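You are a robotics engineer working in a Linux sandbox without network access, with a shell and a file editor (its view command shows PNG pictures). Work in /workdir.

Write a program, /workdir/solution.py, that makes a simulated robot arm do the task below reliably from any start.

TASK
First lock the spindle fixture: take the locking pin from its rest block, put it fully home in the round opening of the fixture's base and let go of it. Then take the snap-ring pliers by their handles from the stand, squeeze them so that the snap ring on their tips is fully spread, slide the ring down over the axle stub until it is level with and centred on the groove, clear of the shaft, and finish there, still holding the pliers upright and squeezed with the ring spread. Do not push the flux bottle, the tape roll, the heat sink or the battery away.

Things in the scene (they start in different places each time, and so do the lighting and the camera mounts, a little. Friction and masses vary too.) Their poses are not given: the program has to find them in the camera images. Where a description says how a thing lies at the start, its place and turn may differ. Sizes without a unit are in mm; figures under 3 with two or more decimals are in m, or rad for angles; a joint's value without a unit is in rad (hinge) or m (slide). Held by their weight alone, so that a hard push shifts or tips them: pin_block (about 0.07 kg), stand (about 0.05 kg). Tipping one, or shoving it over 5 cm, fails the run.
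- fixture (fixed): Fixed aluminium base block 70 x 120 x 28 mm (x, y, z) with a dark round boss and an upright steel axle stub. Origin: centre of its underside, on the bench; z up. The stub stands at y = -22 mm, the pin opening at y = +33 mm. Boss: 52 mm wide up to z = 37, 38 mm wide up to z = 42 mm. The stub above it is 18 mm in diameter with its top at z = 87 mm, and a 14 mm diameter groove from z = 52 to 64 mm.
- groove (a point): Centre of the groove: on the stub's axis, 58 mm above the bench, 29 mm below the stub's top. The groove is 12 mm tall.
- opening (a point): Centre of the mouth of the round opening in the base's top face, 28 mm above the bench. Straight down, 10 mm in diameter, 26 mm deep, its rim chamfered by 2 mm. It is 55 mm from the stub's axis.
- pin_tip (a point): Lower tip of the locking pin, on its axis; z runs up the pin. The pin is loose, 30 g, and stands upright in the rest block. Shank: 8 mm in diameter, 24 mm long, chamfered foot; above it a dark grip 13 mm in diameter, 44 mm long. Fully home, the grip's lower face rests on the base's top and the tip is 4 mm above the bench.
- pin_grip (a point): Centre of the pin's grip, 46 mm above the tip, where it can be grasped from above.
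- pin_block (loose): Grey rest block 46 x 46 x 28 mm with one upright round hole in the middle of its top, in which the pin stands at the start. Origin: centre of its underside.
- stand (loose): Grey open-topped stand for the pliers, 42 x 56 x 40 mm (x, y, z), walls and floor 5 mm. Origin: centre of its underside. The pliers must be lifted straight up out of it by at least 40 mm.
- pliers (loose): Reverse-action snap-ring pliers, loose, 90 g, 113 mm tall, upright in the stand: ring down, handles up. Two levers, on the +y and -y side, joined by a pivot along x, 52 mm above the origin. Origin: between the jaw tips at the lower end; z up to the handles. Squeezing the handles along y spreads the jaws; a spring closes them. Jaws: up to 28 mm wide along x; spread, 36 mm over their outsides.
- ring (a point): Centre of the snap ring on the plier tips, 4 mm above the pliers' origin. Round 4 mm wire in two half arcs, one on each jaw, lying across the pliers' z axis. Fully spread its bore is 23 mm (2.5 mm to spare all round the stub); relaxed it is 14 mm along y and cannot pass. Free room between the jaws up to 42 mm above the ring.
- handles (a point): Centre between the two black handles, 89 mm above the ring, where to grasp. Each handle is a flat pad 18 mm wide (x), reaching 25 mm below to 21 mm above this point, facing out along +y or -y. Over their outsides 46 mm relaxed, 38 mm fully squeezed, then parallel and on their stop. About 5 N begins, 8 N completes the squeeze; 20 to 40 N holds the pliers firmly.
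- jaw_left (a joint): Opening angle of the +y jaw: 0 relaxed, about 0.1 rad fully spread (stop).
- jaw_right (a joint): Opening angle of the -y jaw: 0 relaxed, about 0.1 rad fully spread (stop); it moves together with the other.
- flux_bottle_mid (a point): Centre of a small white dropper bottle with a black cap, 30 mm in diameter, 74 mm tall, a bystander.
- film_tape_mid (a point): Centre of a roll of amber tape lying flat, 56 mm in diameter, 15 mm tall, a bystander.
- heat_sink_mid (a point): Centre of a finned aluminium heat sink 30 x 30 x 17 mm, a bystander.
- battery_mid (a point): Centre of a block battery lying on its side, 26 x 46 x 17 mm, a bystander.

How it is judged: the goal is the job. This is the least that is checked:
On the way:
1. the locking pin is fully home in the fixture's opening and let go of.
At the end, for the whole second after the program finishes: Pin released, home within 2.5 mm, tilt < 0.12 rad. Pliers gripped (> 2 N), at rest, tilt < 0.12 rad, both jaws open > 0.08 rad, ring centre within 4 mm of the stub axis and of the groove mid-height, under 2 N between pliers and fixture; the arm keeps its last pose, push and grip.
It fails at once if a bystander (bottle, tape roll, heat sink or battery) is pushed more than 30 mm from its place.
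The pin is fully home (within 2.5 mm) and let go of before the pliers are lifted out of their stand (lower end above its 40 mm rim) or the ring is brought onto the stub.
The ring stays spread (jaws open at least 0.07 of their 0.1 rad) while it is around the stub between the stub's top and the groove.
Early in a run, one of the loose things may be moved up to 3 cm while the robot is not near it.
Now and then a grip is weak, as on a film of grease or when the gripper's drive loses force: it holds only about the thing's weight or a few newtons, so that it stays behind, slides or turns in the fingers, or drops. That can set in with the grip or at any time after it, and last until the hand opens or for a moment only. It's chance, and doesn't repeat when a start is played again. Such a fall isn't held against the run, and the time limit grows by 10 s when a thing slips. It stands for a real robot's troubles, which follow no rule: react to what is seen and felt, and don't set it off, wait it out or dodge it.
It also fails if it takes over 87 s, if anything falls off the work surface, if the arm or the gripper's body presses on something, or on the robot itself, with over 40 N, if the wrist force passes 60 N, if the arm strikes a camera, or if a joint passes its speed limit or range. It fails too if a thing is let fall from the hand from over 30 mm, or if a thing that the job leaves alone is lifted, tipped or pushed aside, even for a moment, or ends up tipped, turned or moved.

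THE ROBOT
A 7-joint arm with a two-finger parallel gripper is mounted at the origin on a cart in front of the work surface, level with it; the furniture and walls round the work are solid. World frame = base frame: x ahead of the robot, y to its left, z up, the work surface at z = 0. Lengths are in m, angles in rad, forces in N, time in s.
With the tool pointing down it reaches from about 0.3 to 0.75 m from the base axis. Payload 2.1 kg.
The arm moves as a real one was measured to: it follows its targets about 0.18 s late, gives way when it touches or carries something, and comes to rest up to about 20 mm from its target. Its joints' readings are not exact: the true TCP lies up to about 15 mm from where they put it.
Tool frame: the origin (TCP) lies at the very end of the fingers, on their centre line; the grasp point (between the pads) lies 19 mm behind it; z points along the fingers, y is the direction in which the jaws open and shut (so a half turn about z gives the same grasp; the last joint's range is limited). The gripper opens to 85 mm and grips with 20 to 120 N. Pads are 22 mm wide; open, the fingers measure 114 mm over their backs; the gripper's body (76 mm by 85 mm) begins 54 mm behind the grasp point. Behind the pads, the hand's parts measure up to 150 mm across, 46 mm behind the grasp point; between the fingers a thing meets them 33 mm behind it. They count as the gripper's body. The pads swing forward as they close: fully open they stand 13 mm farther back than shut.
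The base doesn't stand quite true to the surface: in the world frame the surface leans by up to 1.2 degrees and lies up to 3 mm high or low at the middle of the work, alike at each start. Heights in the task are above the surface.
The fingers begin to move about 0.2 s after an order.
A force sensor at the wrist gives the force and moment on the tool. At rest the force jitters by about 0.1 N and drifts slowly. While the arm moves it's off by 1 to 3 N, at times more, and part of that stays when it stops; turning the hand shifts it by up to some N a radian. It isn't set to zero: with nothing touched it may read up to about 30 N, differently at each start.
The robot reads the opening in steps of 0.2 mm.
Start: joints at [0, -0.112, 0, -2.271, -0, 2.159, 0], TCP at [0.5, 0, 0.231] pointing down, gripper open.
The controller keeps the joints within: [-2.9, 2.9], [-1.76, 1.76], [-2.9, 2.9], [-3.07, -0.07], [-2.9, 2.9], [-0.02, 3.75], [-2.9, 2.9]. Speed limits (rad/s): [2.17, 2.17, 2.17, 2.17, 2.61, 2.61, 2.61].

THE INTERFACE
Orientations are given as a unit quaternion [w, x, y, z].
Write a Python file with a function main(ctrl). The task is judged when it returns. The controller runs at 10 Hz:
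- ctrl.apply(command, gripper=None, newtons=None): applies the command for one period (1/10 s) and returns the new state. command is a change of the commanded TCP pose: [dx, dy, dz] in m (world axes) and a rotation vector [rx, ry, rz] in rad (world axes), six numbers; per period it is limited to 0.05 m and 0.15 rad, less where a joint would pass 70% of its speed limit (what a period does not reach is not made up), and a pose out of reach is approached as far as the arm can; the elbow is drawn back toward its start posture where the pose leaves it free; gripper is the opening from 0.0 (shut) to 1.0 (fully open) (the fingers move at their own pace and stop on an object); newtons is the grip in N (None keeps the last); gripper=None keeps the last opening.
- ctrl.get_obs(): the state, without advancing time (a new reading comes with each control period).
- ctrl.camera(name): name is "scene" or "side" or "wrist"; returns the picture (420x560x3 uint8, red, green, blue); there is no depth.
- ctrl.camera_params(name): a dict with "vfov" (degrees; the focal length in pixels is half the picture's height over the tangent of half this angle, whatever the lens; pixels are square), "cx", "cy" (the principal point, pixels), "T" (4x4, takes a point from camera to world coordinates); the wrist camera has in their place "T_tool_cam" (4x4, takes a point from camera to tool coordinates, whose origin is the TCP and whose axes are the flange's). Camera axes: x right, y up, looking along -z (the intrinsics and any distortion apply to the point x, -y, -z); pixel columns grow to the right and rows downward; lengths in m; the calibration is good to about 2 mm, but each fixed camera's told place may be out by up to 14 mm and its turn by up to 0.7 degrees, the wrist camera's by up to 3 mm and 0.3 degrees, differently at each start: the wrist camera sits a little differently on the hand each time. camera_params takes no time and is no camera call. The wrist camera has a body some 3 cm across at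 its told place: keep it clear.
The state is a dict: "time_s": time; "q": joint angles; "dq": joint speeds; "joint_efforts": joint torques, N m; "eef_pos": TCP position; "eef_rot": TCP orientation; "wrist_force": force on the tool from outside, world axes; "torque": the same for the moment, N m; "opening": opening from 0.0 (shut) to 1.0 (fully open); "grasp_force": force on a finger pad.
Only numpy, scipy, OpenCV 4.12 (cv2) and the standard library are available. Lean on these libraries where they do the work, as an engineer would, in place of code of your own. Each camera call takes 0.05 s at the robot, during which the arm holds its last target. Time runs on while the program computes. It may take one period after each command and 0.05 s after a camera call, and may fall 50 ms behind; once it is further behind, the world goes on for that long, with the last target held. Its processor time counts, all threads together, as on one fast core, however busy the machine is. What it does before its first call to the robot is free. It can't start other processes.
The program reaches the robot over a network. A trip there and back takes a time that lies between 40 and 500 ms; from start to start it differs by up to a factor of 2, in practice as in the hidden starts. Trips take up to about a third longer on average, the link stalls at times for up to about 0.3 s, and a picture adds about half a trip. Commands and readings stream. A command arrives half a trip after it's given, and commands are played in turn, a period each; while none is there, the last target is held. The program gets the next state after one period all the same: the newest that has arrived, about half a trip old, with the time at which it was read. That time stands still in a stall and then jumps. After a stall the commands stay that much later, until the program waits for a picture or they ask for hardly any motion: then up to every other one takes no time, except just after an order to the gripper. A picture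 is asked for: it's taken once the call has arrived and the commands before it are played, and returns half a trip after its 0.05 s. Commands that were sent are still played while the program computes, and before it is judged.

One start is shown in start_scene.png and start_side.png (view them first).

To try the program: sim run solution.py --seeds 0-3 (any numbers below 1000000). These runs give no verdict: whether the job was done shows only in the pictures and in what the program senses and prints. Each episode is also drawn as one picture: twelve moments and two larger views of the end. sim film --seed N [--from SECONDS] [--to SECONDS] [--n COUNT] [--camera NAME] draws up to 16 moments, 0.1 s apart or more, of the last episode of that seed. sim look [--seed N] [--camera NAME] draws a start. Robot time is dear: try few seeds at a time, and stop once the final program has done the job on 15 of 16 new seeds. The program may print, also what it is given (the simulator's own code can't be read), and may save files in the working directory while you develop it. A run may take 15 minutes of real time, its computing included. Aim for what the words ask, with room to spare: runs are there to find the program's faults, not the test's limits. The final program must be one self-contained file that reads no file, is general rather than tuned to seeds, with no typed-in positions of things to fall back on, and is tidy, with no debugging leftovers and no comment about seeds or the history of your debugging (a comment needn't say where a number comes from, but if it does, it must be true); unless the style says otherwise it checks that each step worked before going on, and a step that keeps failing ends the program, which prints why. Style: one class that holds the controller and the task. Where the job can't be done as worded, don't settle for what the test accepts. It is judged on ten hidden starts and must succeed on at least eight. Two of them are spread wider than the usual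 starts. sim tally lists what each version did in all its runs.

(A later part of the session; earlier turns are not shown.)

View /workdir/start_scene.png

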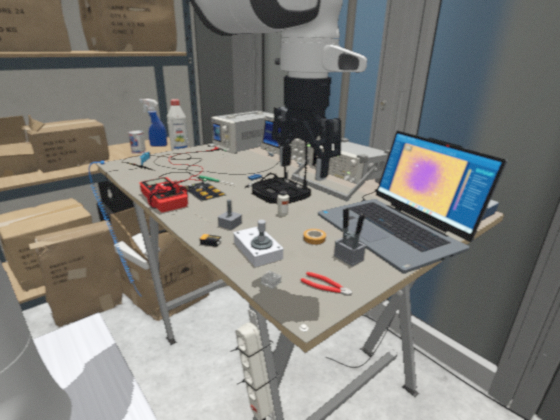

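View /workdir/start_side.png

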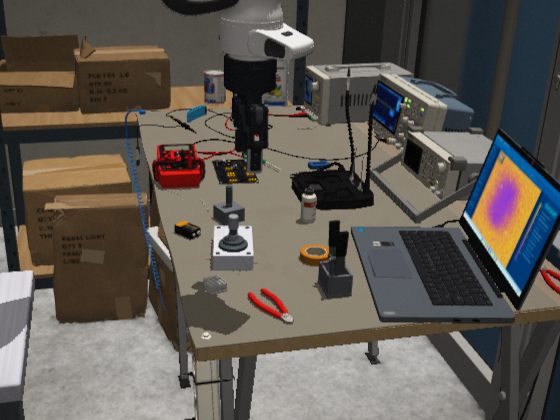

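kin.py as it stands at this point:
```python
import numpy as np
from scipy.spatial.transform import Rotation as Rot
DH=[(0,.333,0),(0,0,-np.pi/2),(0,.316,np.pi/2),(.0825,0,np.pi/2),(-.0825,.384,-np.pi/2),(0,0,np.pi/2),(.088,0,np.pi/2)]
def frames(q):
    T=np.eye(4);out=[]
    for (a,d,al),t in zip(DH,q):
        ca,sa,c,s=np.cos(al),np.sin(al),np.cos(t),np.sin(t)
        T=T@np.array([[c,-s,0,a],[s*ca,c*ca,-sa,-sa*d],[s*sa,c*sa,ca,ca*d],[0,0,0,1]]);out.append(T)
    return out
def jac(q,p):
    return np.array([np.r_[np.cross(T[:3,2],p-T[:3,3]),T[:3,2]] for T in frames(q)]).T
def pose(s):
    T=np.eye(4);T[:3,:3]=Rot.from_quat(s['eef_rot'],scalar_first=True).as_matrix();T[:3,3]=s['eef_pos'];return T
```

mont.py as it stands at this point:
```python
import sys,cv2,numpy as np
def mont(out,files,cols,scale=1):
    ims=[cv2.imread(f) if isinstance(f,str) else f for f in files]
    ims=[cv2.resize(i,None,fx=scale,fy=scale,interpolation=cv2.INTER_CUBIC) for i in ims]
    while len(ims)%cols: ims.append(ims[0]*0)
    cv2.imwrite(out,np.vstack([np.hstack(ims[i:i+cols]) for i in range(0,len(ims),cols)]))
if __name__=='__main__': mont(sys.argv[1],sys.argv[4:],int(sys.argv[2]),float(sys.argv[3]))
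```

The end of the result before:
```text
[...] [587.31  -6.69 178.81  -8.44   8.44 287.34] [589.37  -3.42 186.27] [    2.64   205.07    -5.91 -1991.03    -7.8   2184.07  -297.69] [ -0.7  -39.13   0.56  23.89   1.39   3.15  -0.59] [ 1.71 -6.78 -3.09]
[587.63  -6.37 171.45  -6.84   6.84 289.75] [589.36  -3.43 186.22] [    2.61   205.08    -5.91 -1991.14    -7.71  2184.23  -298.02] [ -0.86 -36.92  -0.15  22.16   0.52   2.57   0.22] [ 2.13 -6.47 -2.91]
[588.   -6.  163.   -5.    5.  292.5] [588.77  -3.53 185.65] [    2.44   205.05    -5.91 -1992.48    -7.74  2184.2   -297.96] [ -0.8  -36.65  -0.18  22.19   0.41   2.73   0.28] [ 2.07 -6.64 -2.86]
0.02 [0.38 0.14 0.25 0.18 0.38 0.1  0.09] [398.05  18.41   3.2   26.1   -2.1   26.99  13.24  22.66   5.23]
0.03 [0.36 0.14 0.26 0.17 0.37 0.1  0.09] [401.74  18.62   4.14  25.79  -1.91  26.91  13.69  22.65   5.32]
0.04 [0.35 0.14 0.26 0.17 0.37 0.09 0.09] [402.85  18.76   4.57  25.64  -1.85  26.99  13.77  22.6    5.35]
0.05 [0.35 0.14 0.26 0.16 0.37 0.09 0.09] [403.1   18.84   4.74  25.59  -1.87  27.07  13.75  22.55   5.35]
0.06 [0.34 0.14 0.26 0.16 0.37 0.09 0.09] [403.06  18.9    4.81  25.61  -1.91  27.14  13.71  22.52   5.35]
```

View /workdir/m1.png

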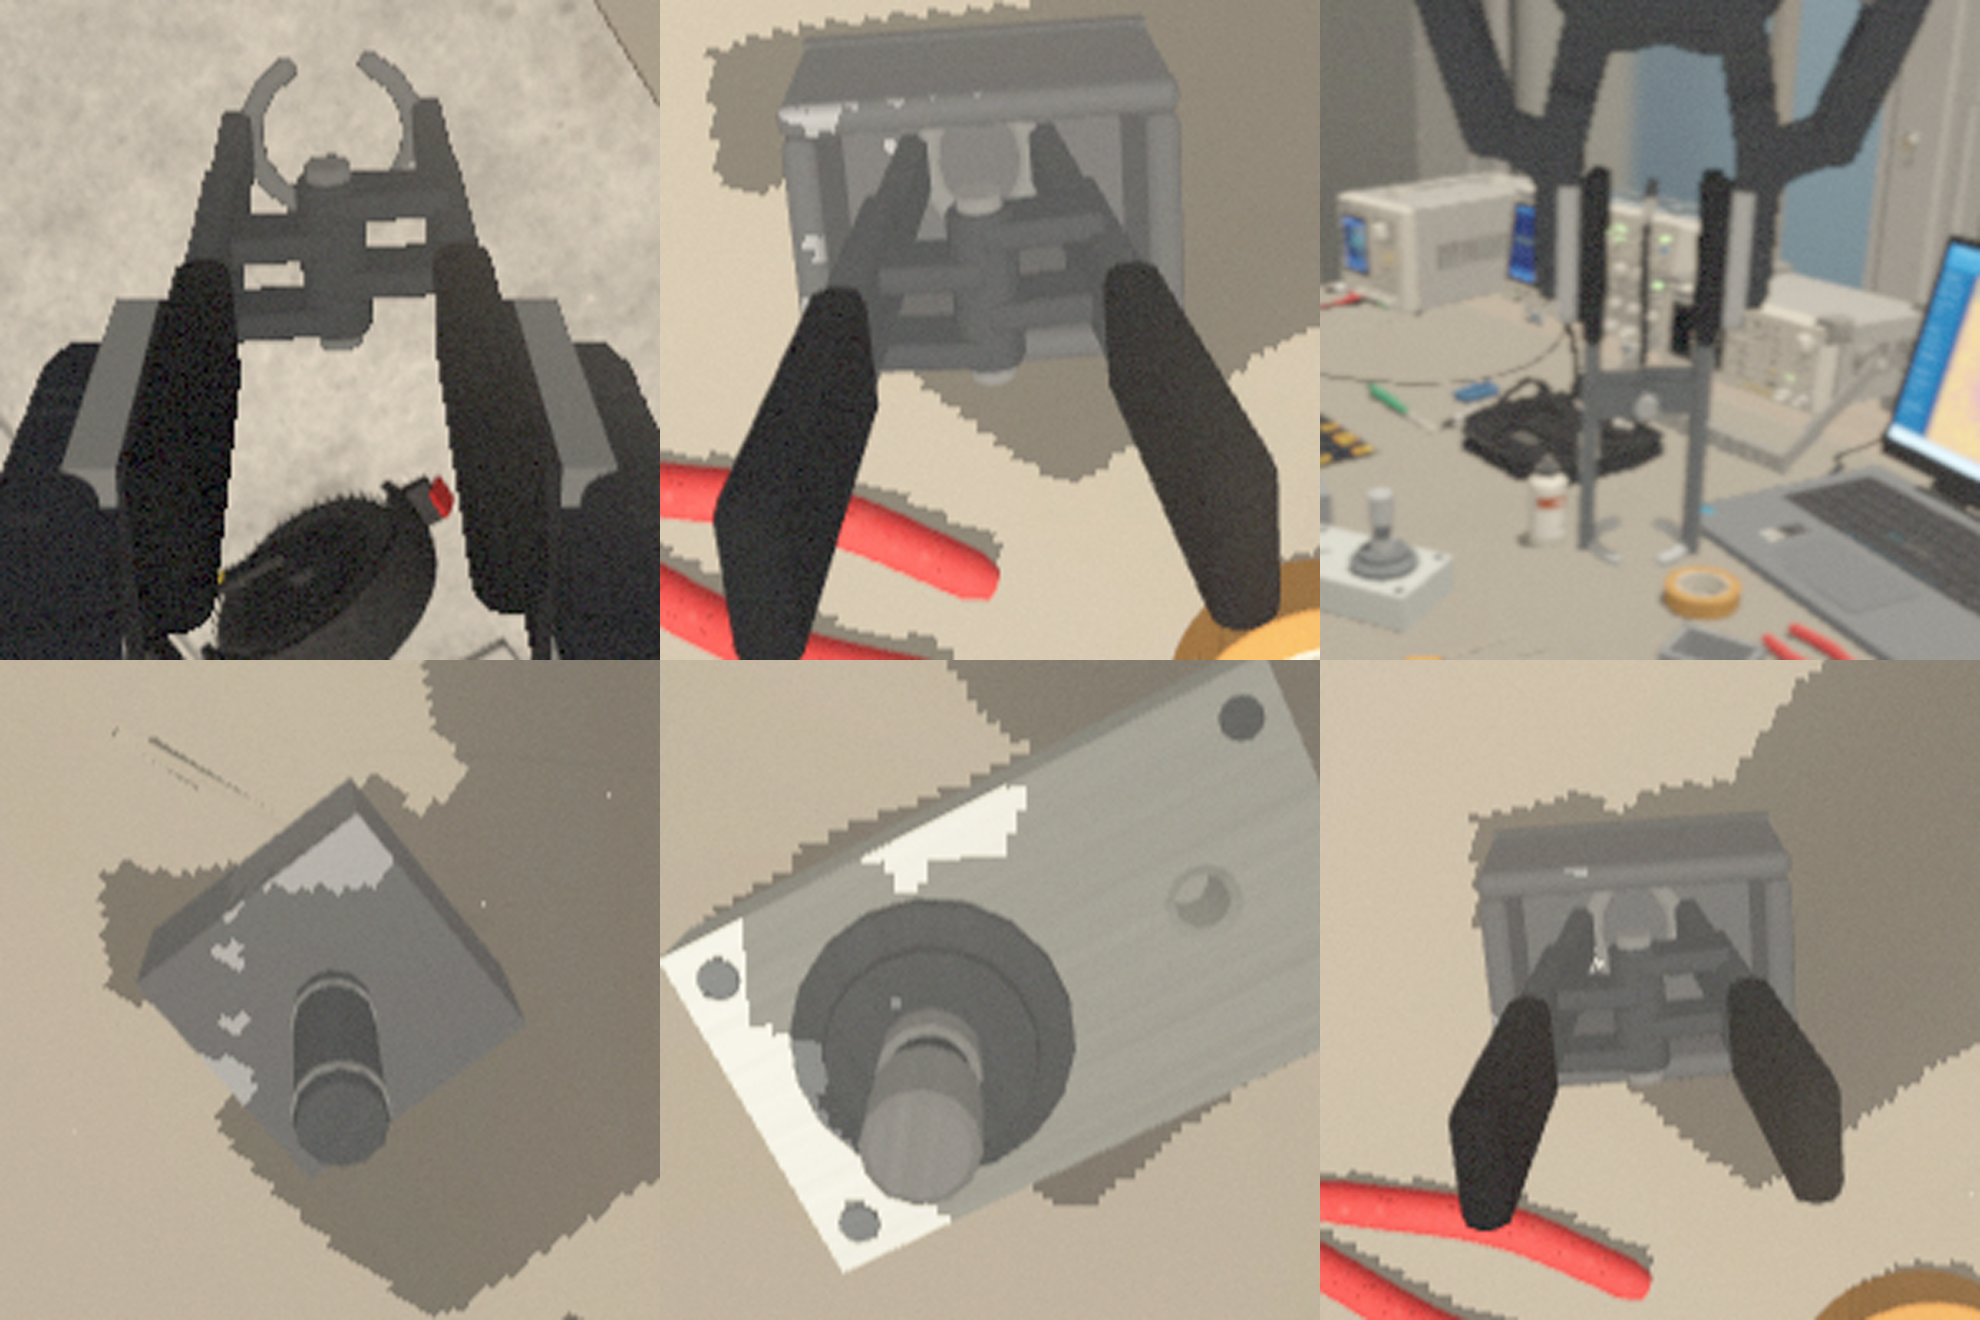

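```bash
cd /workdir; cat kin.py > probe.py; cat >> probe.py <<'E'
import pickle,time
np.set_printoptions(precision=1,suppress=True,linewidth=200)
KX=np.array([400,400,400,15,15,15.]);KQ=np.array([40,30,50,25,35,25,10.])
FR=np.array([.7,-.85,.8,1.0,.85,.57,-.52])
def dither(q,p):
    Jf=jac(q,p-frames(q)[-1][:3,2]*.1734)
    return jac(q,p)@np.linalg.solve(Jf.T@(KX[:,None]*Jf)+np.diag(KQ),FR)
R0=Rot.from_rotvec([np.pi,0,0])
def main(ctrl):
    P={n:ctrl.camera_params(n) for n in('wrist',)}
    w=P['wrist'];print(w['vfov'],w['cx'],w['cy'],w['T_tool_cam'][:3,3]*1e3)
    s=ctrl.get_obs();log=[];shots=[]
    def meas(s): return np.r_[s['eef_pos'],(Rot.from_quat(s['eef_rot'],scalar_first=True)*R0.inv()).as_rotvec()]
    cmd=meas(s);ref=cmd.copy();bias=np.zeros(6);hist=[cmd.copy()]*5;model=cmd.copy();sg=1;rest=0
    def send(t,amp):
        nonlocal cmd,ref,bias,model,sg,s,rest
        rest=rest+1 if np.allclose(t,ref) else 0
        ref=t.copy();sg=-sg;hist.append(ref+bias)
        t=ref+bias+amp*sg*dither(s['q'],s['eef_pos'])
        d=np.r_[t[:3]-cmd[:3],(Rot.from_rotvec(t[3:])*Rot.from_rotvec(cmd[3:]).inv()).as_rotvec()]
        s=ctrl.apply(d);cmd=t
        model=model+.5*(hist[-4]-model)
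        if rest>5: bias=bias+.3*(model-meas(s)-bias)
        log.append((ref.copy(),s,bias.copy(),meas(s),model.copy()))
    def go(p,n,hold,amp=1.3):
        p0=ref.copy();p=np.r_[p,0,0,0][:6]
        for i in range(n+hold):
            u=min(1,(i+1)/n); u=u*u*(3-2*u)
            send(p0+(p-p0)*u,amp)
    def shot():
        send(ref,0);im=ctrl.camera('wrist');shots.append(('wrist',im,ctrl.get_obs()))
    print(dither(s['q'],s['eef_pos'])*1e3)
    shot()
    for y in(.03,.17,.31):
        go([.53,y,.31],8,5);shot()
    go([.5,.2,.2],10,20);shot()
    print(np.array([l[3]-l[0] for l in log[-16::3]])*1e3,bias*1e3)
    pickle.dump((P,log,shots),open('/workdir/d/s_%d.pk'%int(abs(w['T_tool_cam'][1,3])*1e9),'wb'))
    print(int(abs(w['T_tool_cam'][1,3])*1e9))
E
time sim run probe.py --seeds 2-11
```

```text
seed 2: ran (9.94 s)
  peaks (forces smoothed over 0.04 s; joint_speed as a share of its limit): {'wrist_N': 2.12, 'joint_speed': 0.31}
  printed:
    55.182009270552726 280.54463204241017 211.93805858142147 [ -80.4    3.1 -142.8]
    [  3.8   5.2   3.2  17.4 -13.1  17.1]
    [[  5.9   1.8  -2.4 -10.2  15.4 -11.5]
     [  5.2   1.1  -3.   -9.6  15.2  -9.5]
     [  3.7   1.   -0.6  -4.4   7.3  -4. ]
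     [  0.8  -0.3  -0.1  -2.7   4.7  -1.7]
     [  0.6   0.2  -0.    0.1   1.    1.4]
     [ -0.   -0.4  -0.9   0.3   1.    1.7]] [ -3.9  -1.7   5.6   4.9 -11.5   1.3]
    3110577
seed 3: ran (10.44 s)
  peaks (forces smoothed over 0.04 s; joint_speed as a share of its limit): {'wrist_N': 2.0, 'joint_speed': 0.31}
  printed:
    55.182009270552726 280.54463204241017 211.93805858142147 [ -80.4    3.1 -142.8]
    [  3.8   5.2   3.2  17.4 -13.1  17.1]
    [[  6.    1.5  -2.9 -11.5  16.9 -13.3]
     [  6.    1.1  -2.3  -9.8  14.1 -10.8]
     [  4.3   1.   -1.2  -5.2   9.5  -5.2]
     [  1.6   0.1   0.4  -2.1   3.9  -1.3]
     [ -0.3  -0.6  -0.1  -1.    2.4   0.5]
     [ -0.3  -0.2  -0.2   0.9  -0.7   2.6]] [ -4.2  -1.8   5.4   4.9 -11.8   1.2]
    3109796
seed 4: ran (10.52 s)
  peaks (forces smoothed over 0.04 s; joint_speed as a share of its limit): {'wrist_N': 2.17, 'joint_speed': 0.31}
  printed:
    55.182009270552726 280.54463204241017 211.93805858142147 [ -80.4    3.1 -142.8]
    [  3.8   5.2   3.2  17.4 -13.1  17.1]
    [[  6.8   0.9  -2.6 -11.8  16.3 -14.9]
     [  6.4   0.3  -2.5 -11.   14.9 -13.3]
     [  4.6   0.4  -1.1  -5.9   8.6  -6.6]
     [  1.2  -0.6   0.2  -3.8   5.   -3.6]
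     [  0.5   0.1   0.3   0.1   0.3   1.1]
     [ -0.4  -0.4  -0.6   0.4   0.4   1.8]] [ -4.1  -1.7   5.5   5.3 -11.7   1.9]
    3106935
seed 5: ran (9.93 s)
  peaks (forces smoothed over 0.04 s; joint_speed as a share of its limit): {'wrist_N': 2.14, 'joint_speed': 0.31}
  printed:
    55.182009270552726 280.54463204241017 211.93805858142147 [ -80.4    3.1 -142.8]
    [  3.8   5.2   3.2  17.4 -13.1  17.1]
    [[  6.    1.4  -2.2 -10.8  14.9 -12. ]
     [  5.6   1.2  -2.7  -9.2  14.   -8.9]
     [  3.5   0.7  -0.5  -4.8   7.4  -4.3]
     [  0.9  -0.2  -0.   -2.4   4.4  -1.4]
     [  0.6   0.1  -0.2  -0.3   1.4   1.1]
     [  0.1  -0.2  -0.8   0.7   0.6   1.8]] [ -4.   -1.7   5.6   4.7 -11.2   1.1]
    3111327
seed 6: ran (10.13 s)
  peaks (forces smoothed over 0.04 s; joint_speed as a share of its limit): {'wrist_N': 2.13, 'joint_speed': 0.31}
  printed:
    55.182009270552726 280.54463204241017 211.93805858142147 [ -80.4    3.1 -142.8]
    [  3.8   5.2   3.2  17.4 -13.1  17.1]
    [[  6.    1.5  -2.2 -11.1  15.2 -12.3]
     [  5.4   0.9  -2.8 -10.   14.9  -9.9]
     [  3.8   0.9  -0.6  -4.8   7.5  -4.2]
     [  0.7  -0.5  -0.1  -3.4   5.3  -2.3]
     [  0.7   0.3   0.1   0.2   0.7   1.4]
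     [ -0.2  -0.4  -0.9   0.2   1.    1.7]] [ -3.9  -1.7   5.6   5.1 -11.7   1.4]
    3108538
seed 7: ran (9.82 s)
  peaks (forces smoothed over 0.04 s; joint_speed as a share of its limit): {'wrist_N': 2.07, 'joint_speed': 0.31}
  printed:
    55.182009270552726 280.54463204241017 211.93805858142147 [ -80.4    3.1 -142.9]
    [  3.8   5.2   3.2  17.4 -13.1  17.1]
    [[  5.8   1.6  -2.4 -10.6  15.2 -11.4]
     [  5.4   1.4  -2.8  -8.9  14.2  -8.4]
     [  3.4   0.8  -0.5  -4.6   7.4  -4.1]
     [  1.   -0.   -0.   -1.9   4.1  -0.9]
     [  0.6   0.1  -0.2  -0.3   1.5   1. ]
     [  0.1  -0.2  -0.9   0.5   0.8   1.7]] [ -4.   -1.8   5.6   4.5 -11.    0.8]
    3106091
seed 8: ran (10.82 s)
  peaks (forces smoothed over 0.04 s; joint_speed as a share of its limit): {'wrist_N': 2.13, 'joint_speed': 0.31}
  printed:
    55.182009270552726 280.54463204241017 211.93805858142147 [ -80.4    3.1 -142.8]
    [  3.8   5.2   3.2  17.4 -13.1  17.1]
    [[  5.9   0.7  -3.4 -13.7  18.7 -17.2]
     [  6.5   1.   -2.   -9.7  13.8 -12.6]
     [  4.5   0.3  -1.5  -7.2  10.6  -8.3]
     [  2.    0.3   0.6  -2.    3.3  -2.1]
     [ -0.3  -0.6   0.1  -0.8   2.1   0.4]
     [ -0.2   0.2   0.1   2.2  -1.6   3.7]] [ -4.2  -1.8   5.4   5.5 -12.    2.2]
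    3110756
seed 9: ran (10.01 s)
  peaks (forces smoothed over 0.04 s; joint_speed as a share of its limit): {'wrist_N': 2.07, 'joint_speed': 0.31}
  printed:
    55.182009270552726 280.54463204241017 211.93805858142147 [ -80.4    3.1 -142.8]
    [  3.8   5.2   3.2  17.4 -13.1  17.1]
    [[  5.9   1.5  -2.4 -10.7  15.6 -12.5]
     [  5.3   0.9  -3.1 -10.2  15.5 -10.7]
     [  3.7   0.9  -0.6  -4.5   7.5  -4.4]
     [  0.7  -0.4  -0.1  -3.    5.1  -2.2]
     [  0.7   0.3   0.    0.4   0.8   1.6]
     [ -0.1  -0.4  -0.9   0.4   0.9   1.8]] [ -3.9  -1.7   5.6   5.  -11.6   1.5]
    3108818
seed 10: ran (10.27 s)
  peaks (forces smoothed over 0.04 s; joint_speed as a share of its limit): {'wrist_N': 2.11, 'joint_speed': 0.31}
  printed:
    55.182009270552726 280.54463204241017 211.93805858142147 [ -80.4    3.1 -142.8]
    [  3.8   5.2   3.2  17.4 -13.1  17.1]
    [[  5.8   1.5  -3.  -11.4  17.1 -12.5]
     [  5.7   1.   -2.6 -10.   14.8 -10.6]
     [  4.2   1.   -1.2  -5.1   8.8  -4.6]
     [  1.3  -0.2   0.3  -2.8   4.4  -2.1]
     [  0.2   0.    0.2   0.4   0.6   1.5]
     [ -0.3  -0.2  -0.3   1.   -0.5   2.5]] [ -4.2  -1.8   5.4   5.1 -11.5   1.5]
    3108824
seed 11: ran (10.59 s)
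  peaks (forces smoothed over 0.04 s; joint_speed as a share of its limit): {'wrist_N': 2.16, 'joint_speed': 0.31}
  printed:
    55.182009270552726 280.54463204241017 211.93805858142147 [ -80.4    3.1 -142.8]
    [  3.8   5.2   3.2  17.4 -13.1  17.1]
    [[  5.9   1.5  -2.9 -11.7  17.1 -13.4]
     [  6.3   1.4  -1.9  -9.3  13.3 -10.4]
     [  4.1   0.5  -1.5  -6.7  10.1  -6.3]
     [  1.9   0.2   0.5  -2.3   3.4  -1.9]
     [ -0.2  -0.5   0.1  -0.9   1.8   0.4]
     [ -0.2   0.1   0.1   1.7  -1.3   3. ]] [ -4.2  -1.8   5.4   5.5 -11.8   1.9]
    3108239
seed 2 drawn, picture: /workdir/pics/film_12_2.png
seed 3 drawn, picture: /workdir/pics/film_12_3.png
seed 4 drawn, picture: /workdir/pics/film_12_4.png
seed 5 drawn, picture: /workdir/pics/film_12_5.png
seed 6 drawn, picture: /workdir/pics/film_12_6.png
seed 7 drawn, picture: /workdir/pics/film_12_7.png
seed 8 drawn, picture: /workdir/pics/film_12_8.png
seed 9 drawn, picture: /workdir/pics/film_12_9.png
seed 10 drawn, picture: /workdir/pics/film_12_10.png
seed 11 drawn, picture: /workdir/pics/film_12_11.png
10 run

real	1m22.408s
user	0m0.025s
sys	0m0.009s
```

```bash
cd /workdir/d; i=2; for k in 3110577 3109796 3106935 3111327 3108538 3106091 3110756 3108818 3108824 3108239; do mv s_$k.pk sv$i.pk; i=$((i+1)); done; mv probe_*.pk p1.pk; cd ..; cat > a5.py <<'E'
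import pickle,cv2
from kin import *
from mont import mont
from scipy.optimize import least_squares
np.set_printoptions(precision=3,suppress=True,linewidth=200)
D=[pickle.load(open(f'd/sv{i}.pk','rb')) for i in range(2,12)]
mont('m1.png',[d[2][k][1][...,::-1].copy() for d in D for k in (1,3)],4,.85)
P,log,shots=D[0]
KX=np.array([400,400,400,15,15,15.]);KQ=np.array([40,30,50,25,35,25,10.])
s=log[-1][1];q=s['q'];p=s['eef_pos'];Jf=jac(q,p-frames(q)[-1][:3,2]*.1734)
C=jac(q,p)@np.linalg.inv(Jf.T@(KX[:,None]*Jf)+np.diag(KQ));print(np.linalg.pinv(C)@log[-1][2])
# distortion from floor / bench matches
w=P['wrist'];f=210/np.tan(np.radians(w['vfov']/2));c=np.array([w['cx'],w['cy']])
sift=cv2.SIFT_create(contrastThreshold=.01)
for d in D:
    prs=[]
    for a,b in((0,1),(1,2),(2,3),(1,3),(2,4),(3,4)):
        m=np.zeros((420,560),'u1');m[:285]=1;m[:,175:395]=1
        ka,da=sift.detectAndCompute(d[2][a][1],m);kb,db=sift.detectAndCompute(d[2][b][1],m)
        M=[x for x,y in cv2.BFMatcher().knnMatch(da,db,2) if x.distance<.65*y.distance]
        A=(np.array([ka[x.queryIdx].pt for x in M])-c)/f;B=(np.array([kb[x.trainIdx].pt for x in M])-c)/f
        T=np.linalg.inv(pose(d[2][b][2])@w['T_tool_cam'])@pose(d[2][a][2])@w['T_tool_cam']
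        prs.append((A,B,T))
    def res(x):
        r=[]
        for i,(A,B,T) in enumerate(prs):
            u=lambda A:np.c_[A*(1-x[0]*(A**2).sum(1,keepdims=True))*[1,-1],-np.ones(len(A))]
            e=x[1+6*i:7+6*i];R=Rot.from_rotvec(e[:3]).as_matrix()@T[:3,:3];t=T[:3,3]+e[3:]
            l=np.cross(t,u(A)@R.T);r+= [f*(l*u(B)).sum(1)/np.linalg.norm(l[:,:2],axis=1),e/.005*.3]
        return np.hstack(r)
    o=least_squares(res,np.zeros(37),loss='cauchy',f_scale=.4);print(o.x[0],len(o.fun),np.median(abs(o.fun)),o.x[19:25]*1e3)
E
python3 a5.py
```

View /workdir/m1.png

```text
[-0.029 -2.333 -0.02  -0.08   0.035  0.287 -0.044]
0.0018520871993220537 1223 0.17900712959934553 [-6.766 -2.088  0.252 -0.005 -2.947  0.919]
0.012016656340178235 1030 0.15326424154152396 [-6.176 -3.452  2.045 -0.008 -3.357 -1.185]
0.008463204806490801 1000 0.1766729468354524 [-7.761 -1.484  2.732  0.039 -4.275  3.13 ]
0.01027391673187187 983 0.15014261036902202 [-5.913  0.16   3.32  -0.009 -3.523 -0.44 ]
0.007049905767463729 884 0.2034990528949102 [ -7.557 -17.629  -5.409  -0.011  -2.588   0.568]
0.016055011636858654 1100 0.16176422641752947 [-6.58  -1.559  4.162 -0.005 -3.957 -1.129]
0.007654590177766482 1149 0.16460865569049932 [-8.282 -0.556  2.74   0.048 -3.163  4.454]
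0.007393538824427181 878 0.17535060137928943 [-6.811 -2.279  1.273 -0.008 -3.297  0.119]
0.0030708424198774343 1101 0.15248224429877447 [ -7.689 -15.088  -5.393  -0.004  -2.857   1.106]
0.001097615517539503 1390 0.16337601716144215 [-7.568 -1.531  0.26  -0.01  -2.682  0.709]
```

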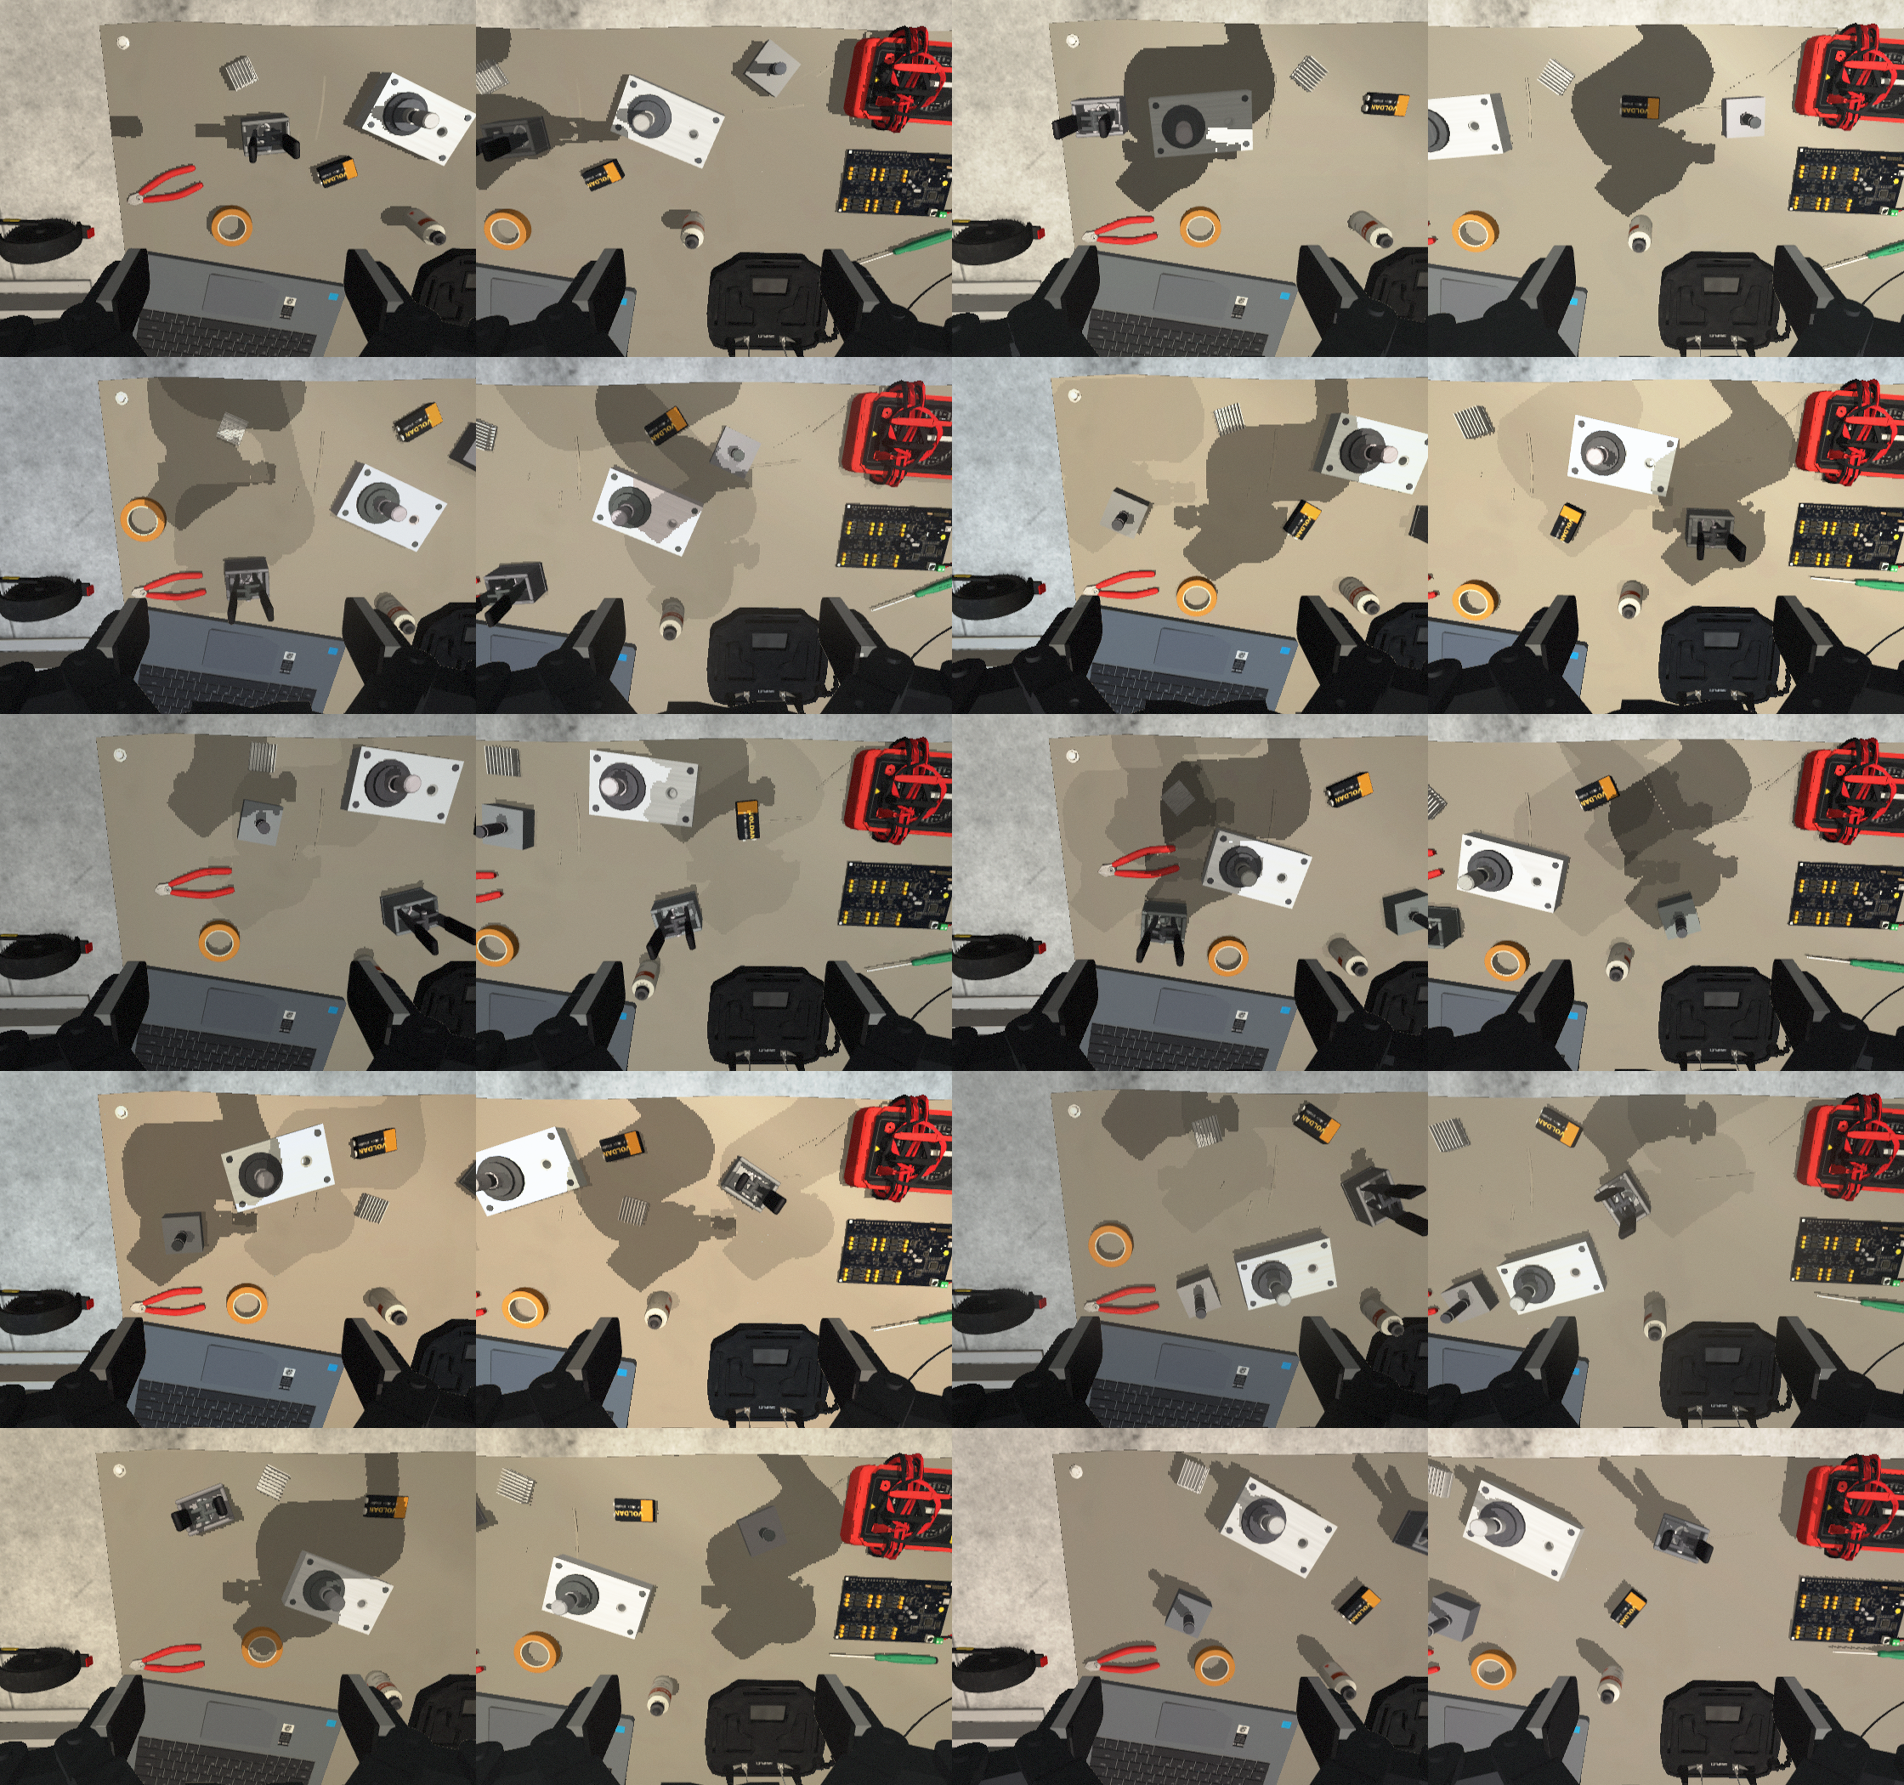

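```bash
cd /workdir; cat > a6.py <<'E'
import pickle,cv2,numpy as np
from mont import mont
D=[pickle.load(open(f'd/sv{i}.pk','rb')) for i in range(2,12)]
o=[]
for d in D:
  for k in (1,3):
    L=np.log(cv2.GaussianBlur(d[2][k][1].astype('f4'),(0,0),1)+4);c=L[...,2]-L[...,0];m=np.median(c[40:280,100:460]);print('%.2f'%m,end=' ')
    o.append(cv2.applyColorMap(np.clip((c-m+.15)*400,0,255).astype('u1'),cv2.COLORMAP_TURBO))
mont('m1.png',o,4,.8)
mont('m2.png',[(255*(d[2][0][1][270:390,90:490,::-1]/255)**.6).astype('u1') for d in D],2,2)
E
python3 a6.py
```

View /workdir/m1.png

View /workdir/m2.png

```text
-0.21 -0.21 -0.20 -0.20 -0.21 -0.20 -0.25 -0.25 -0.18 -0.18 -0.20 -0.21 -0.30 -0.30 -0.21 -0.21 -0.25 -0.25 -0.21 -0.20
```

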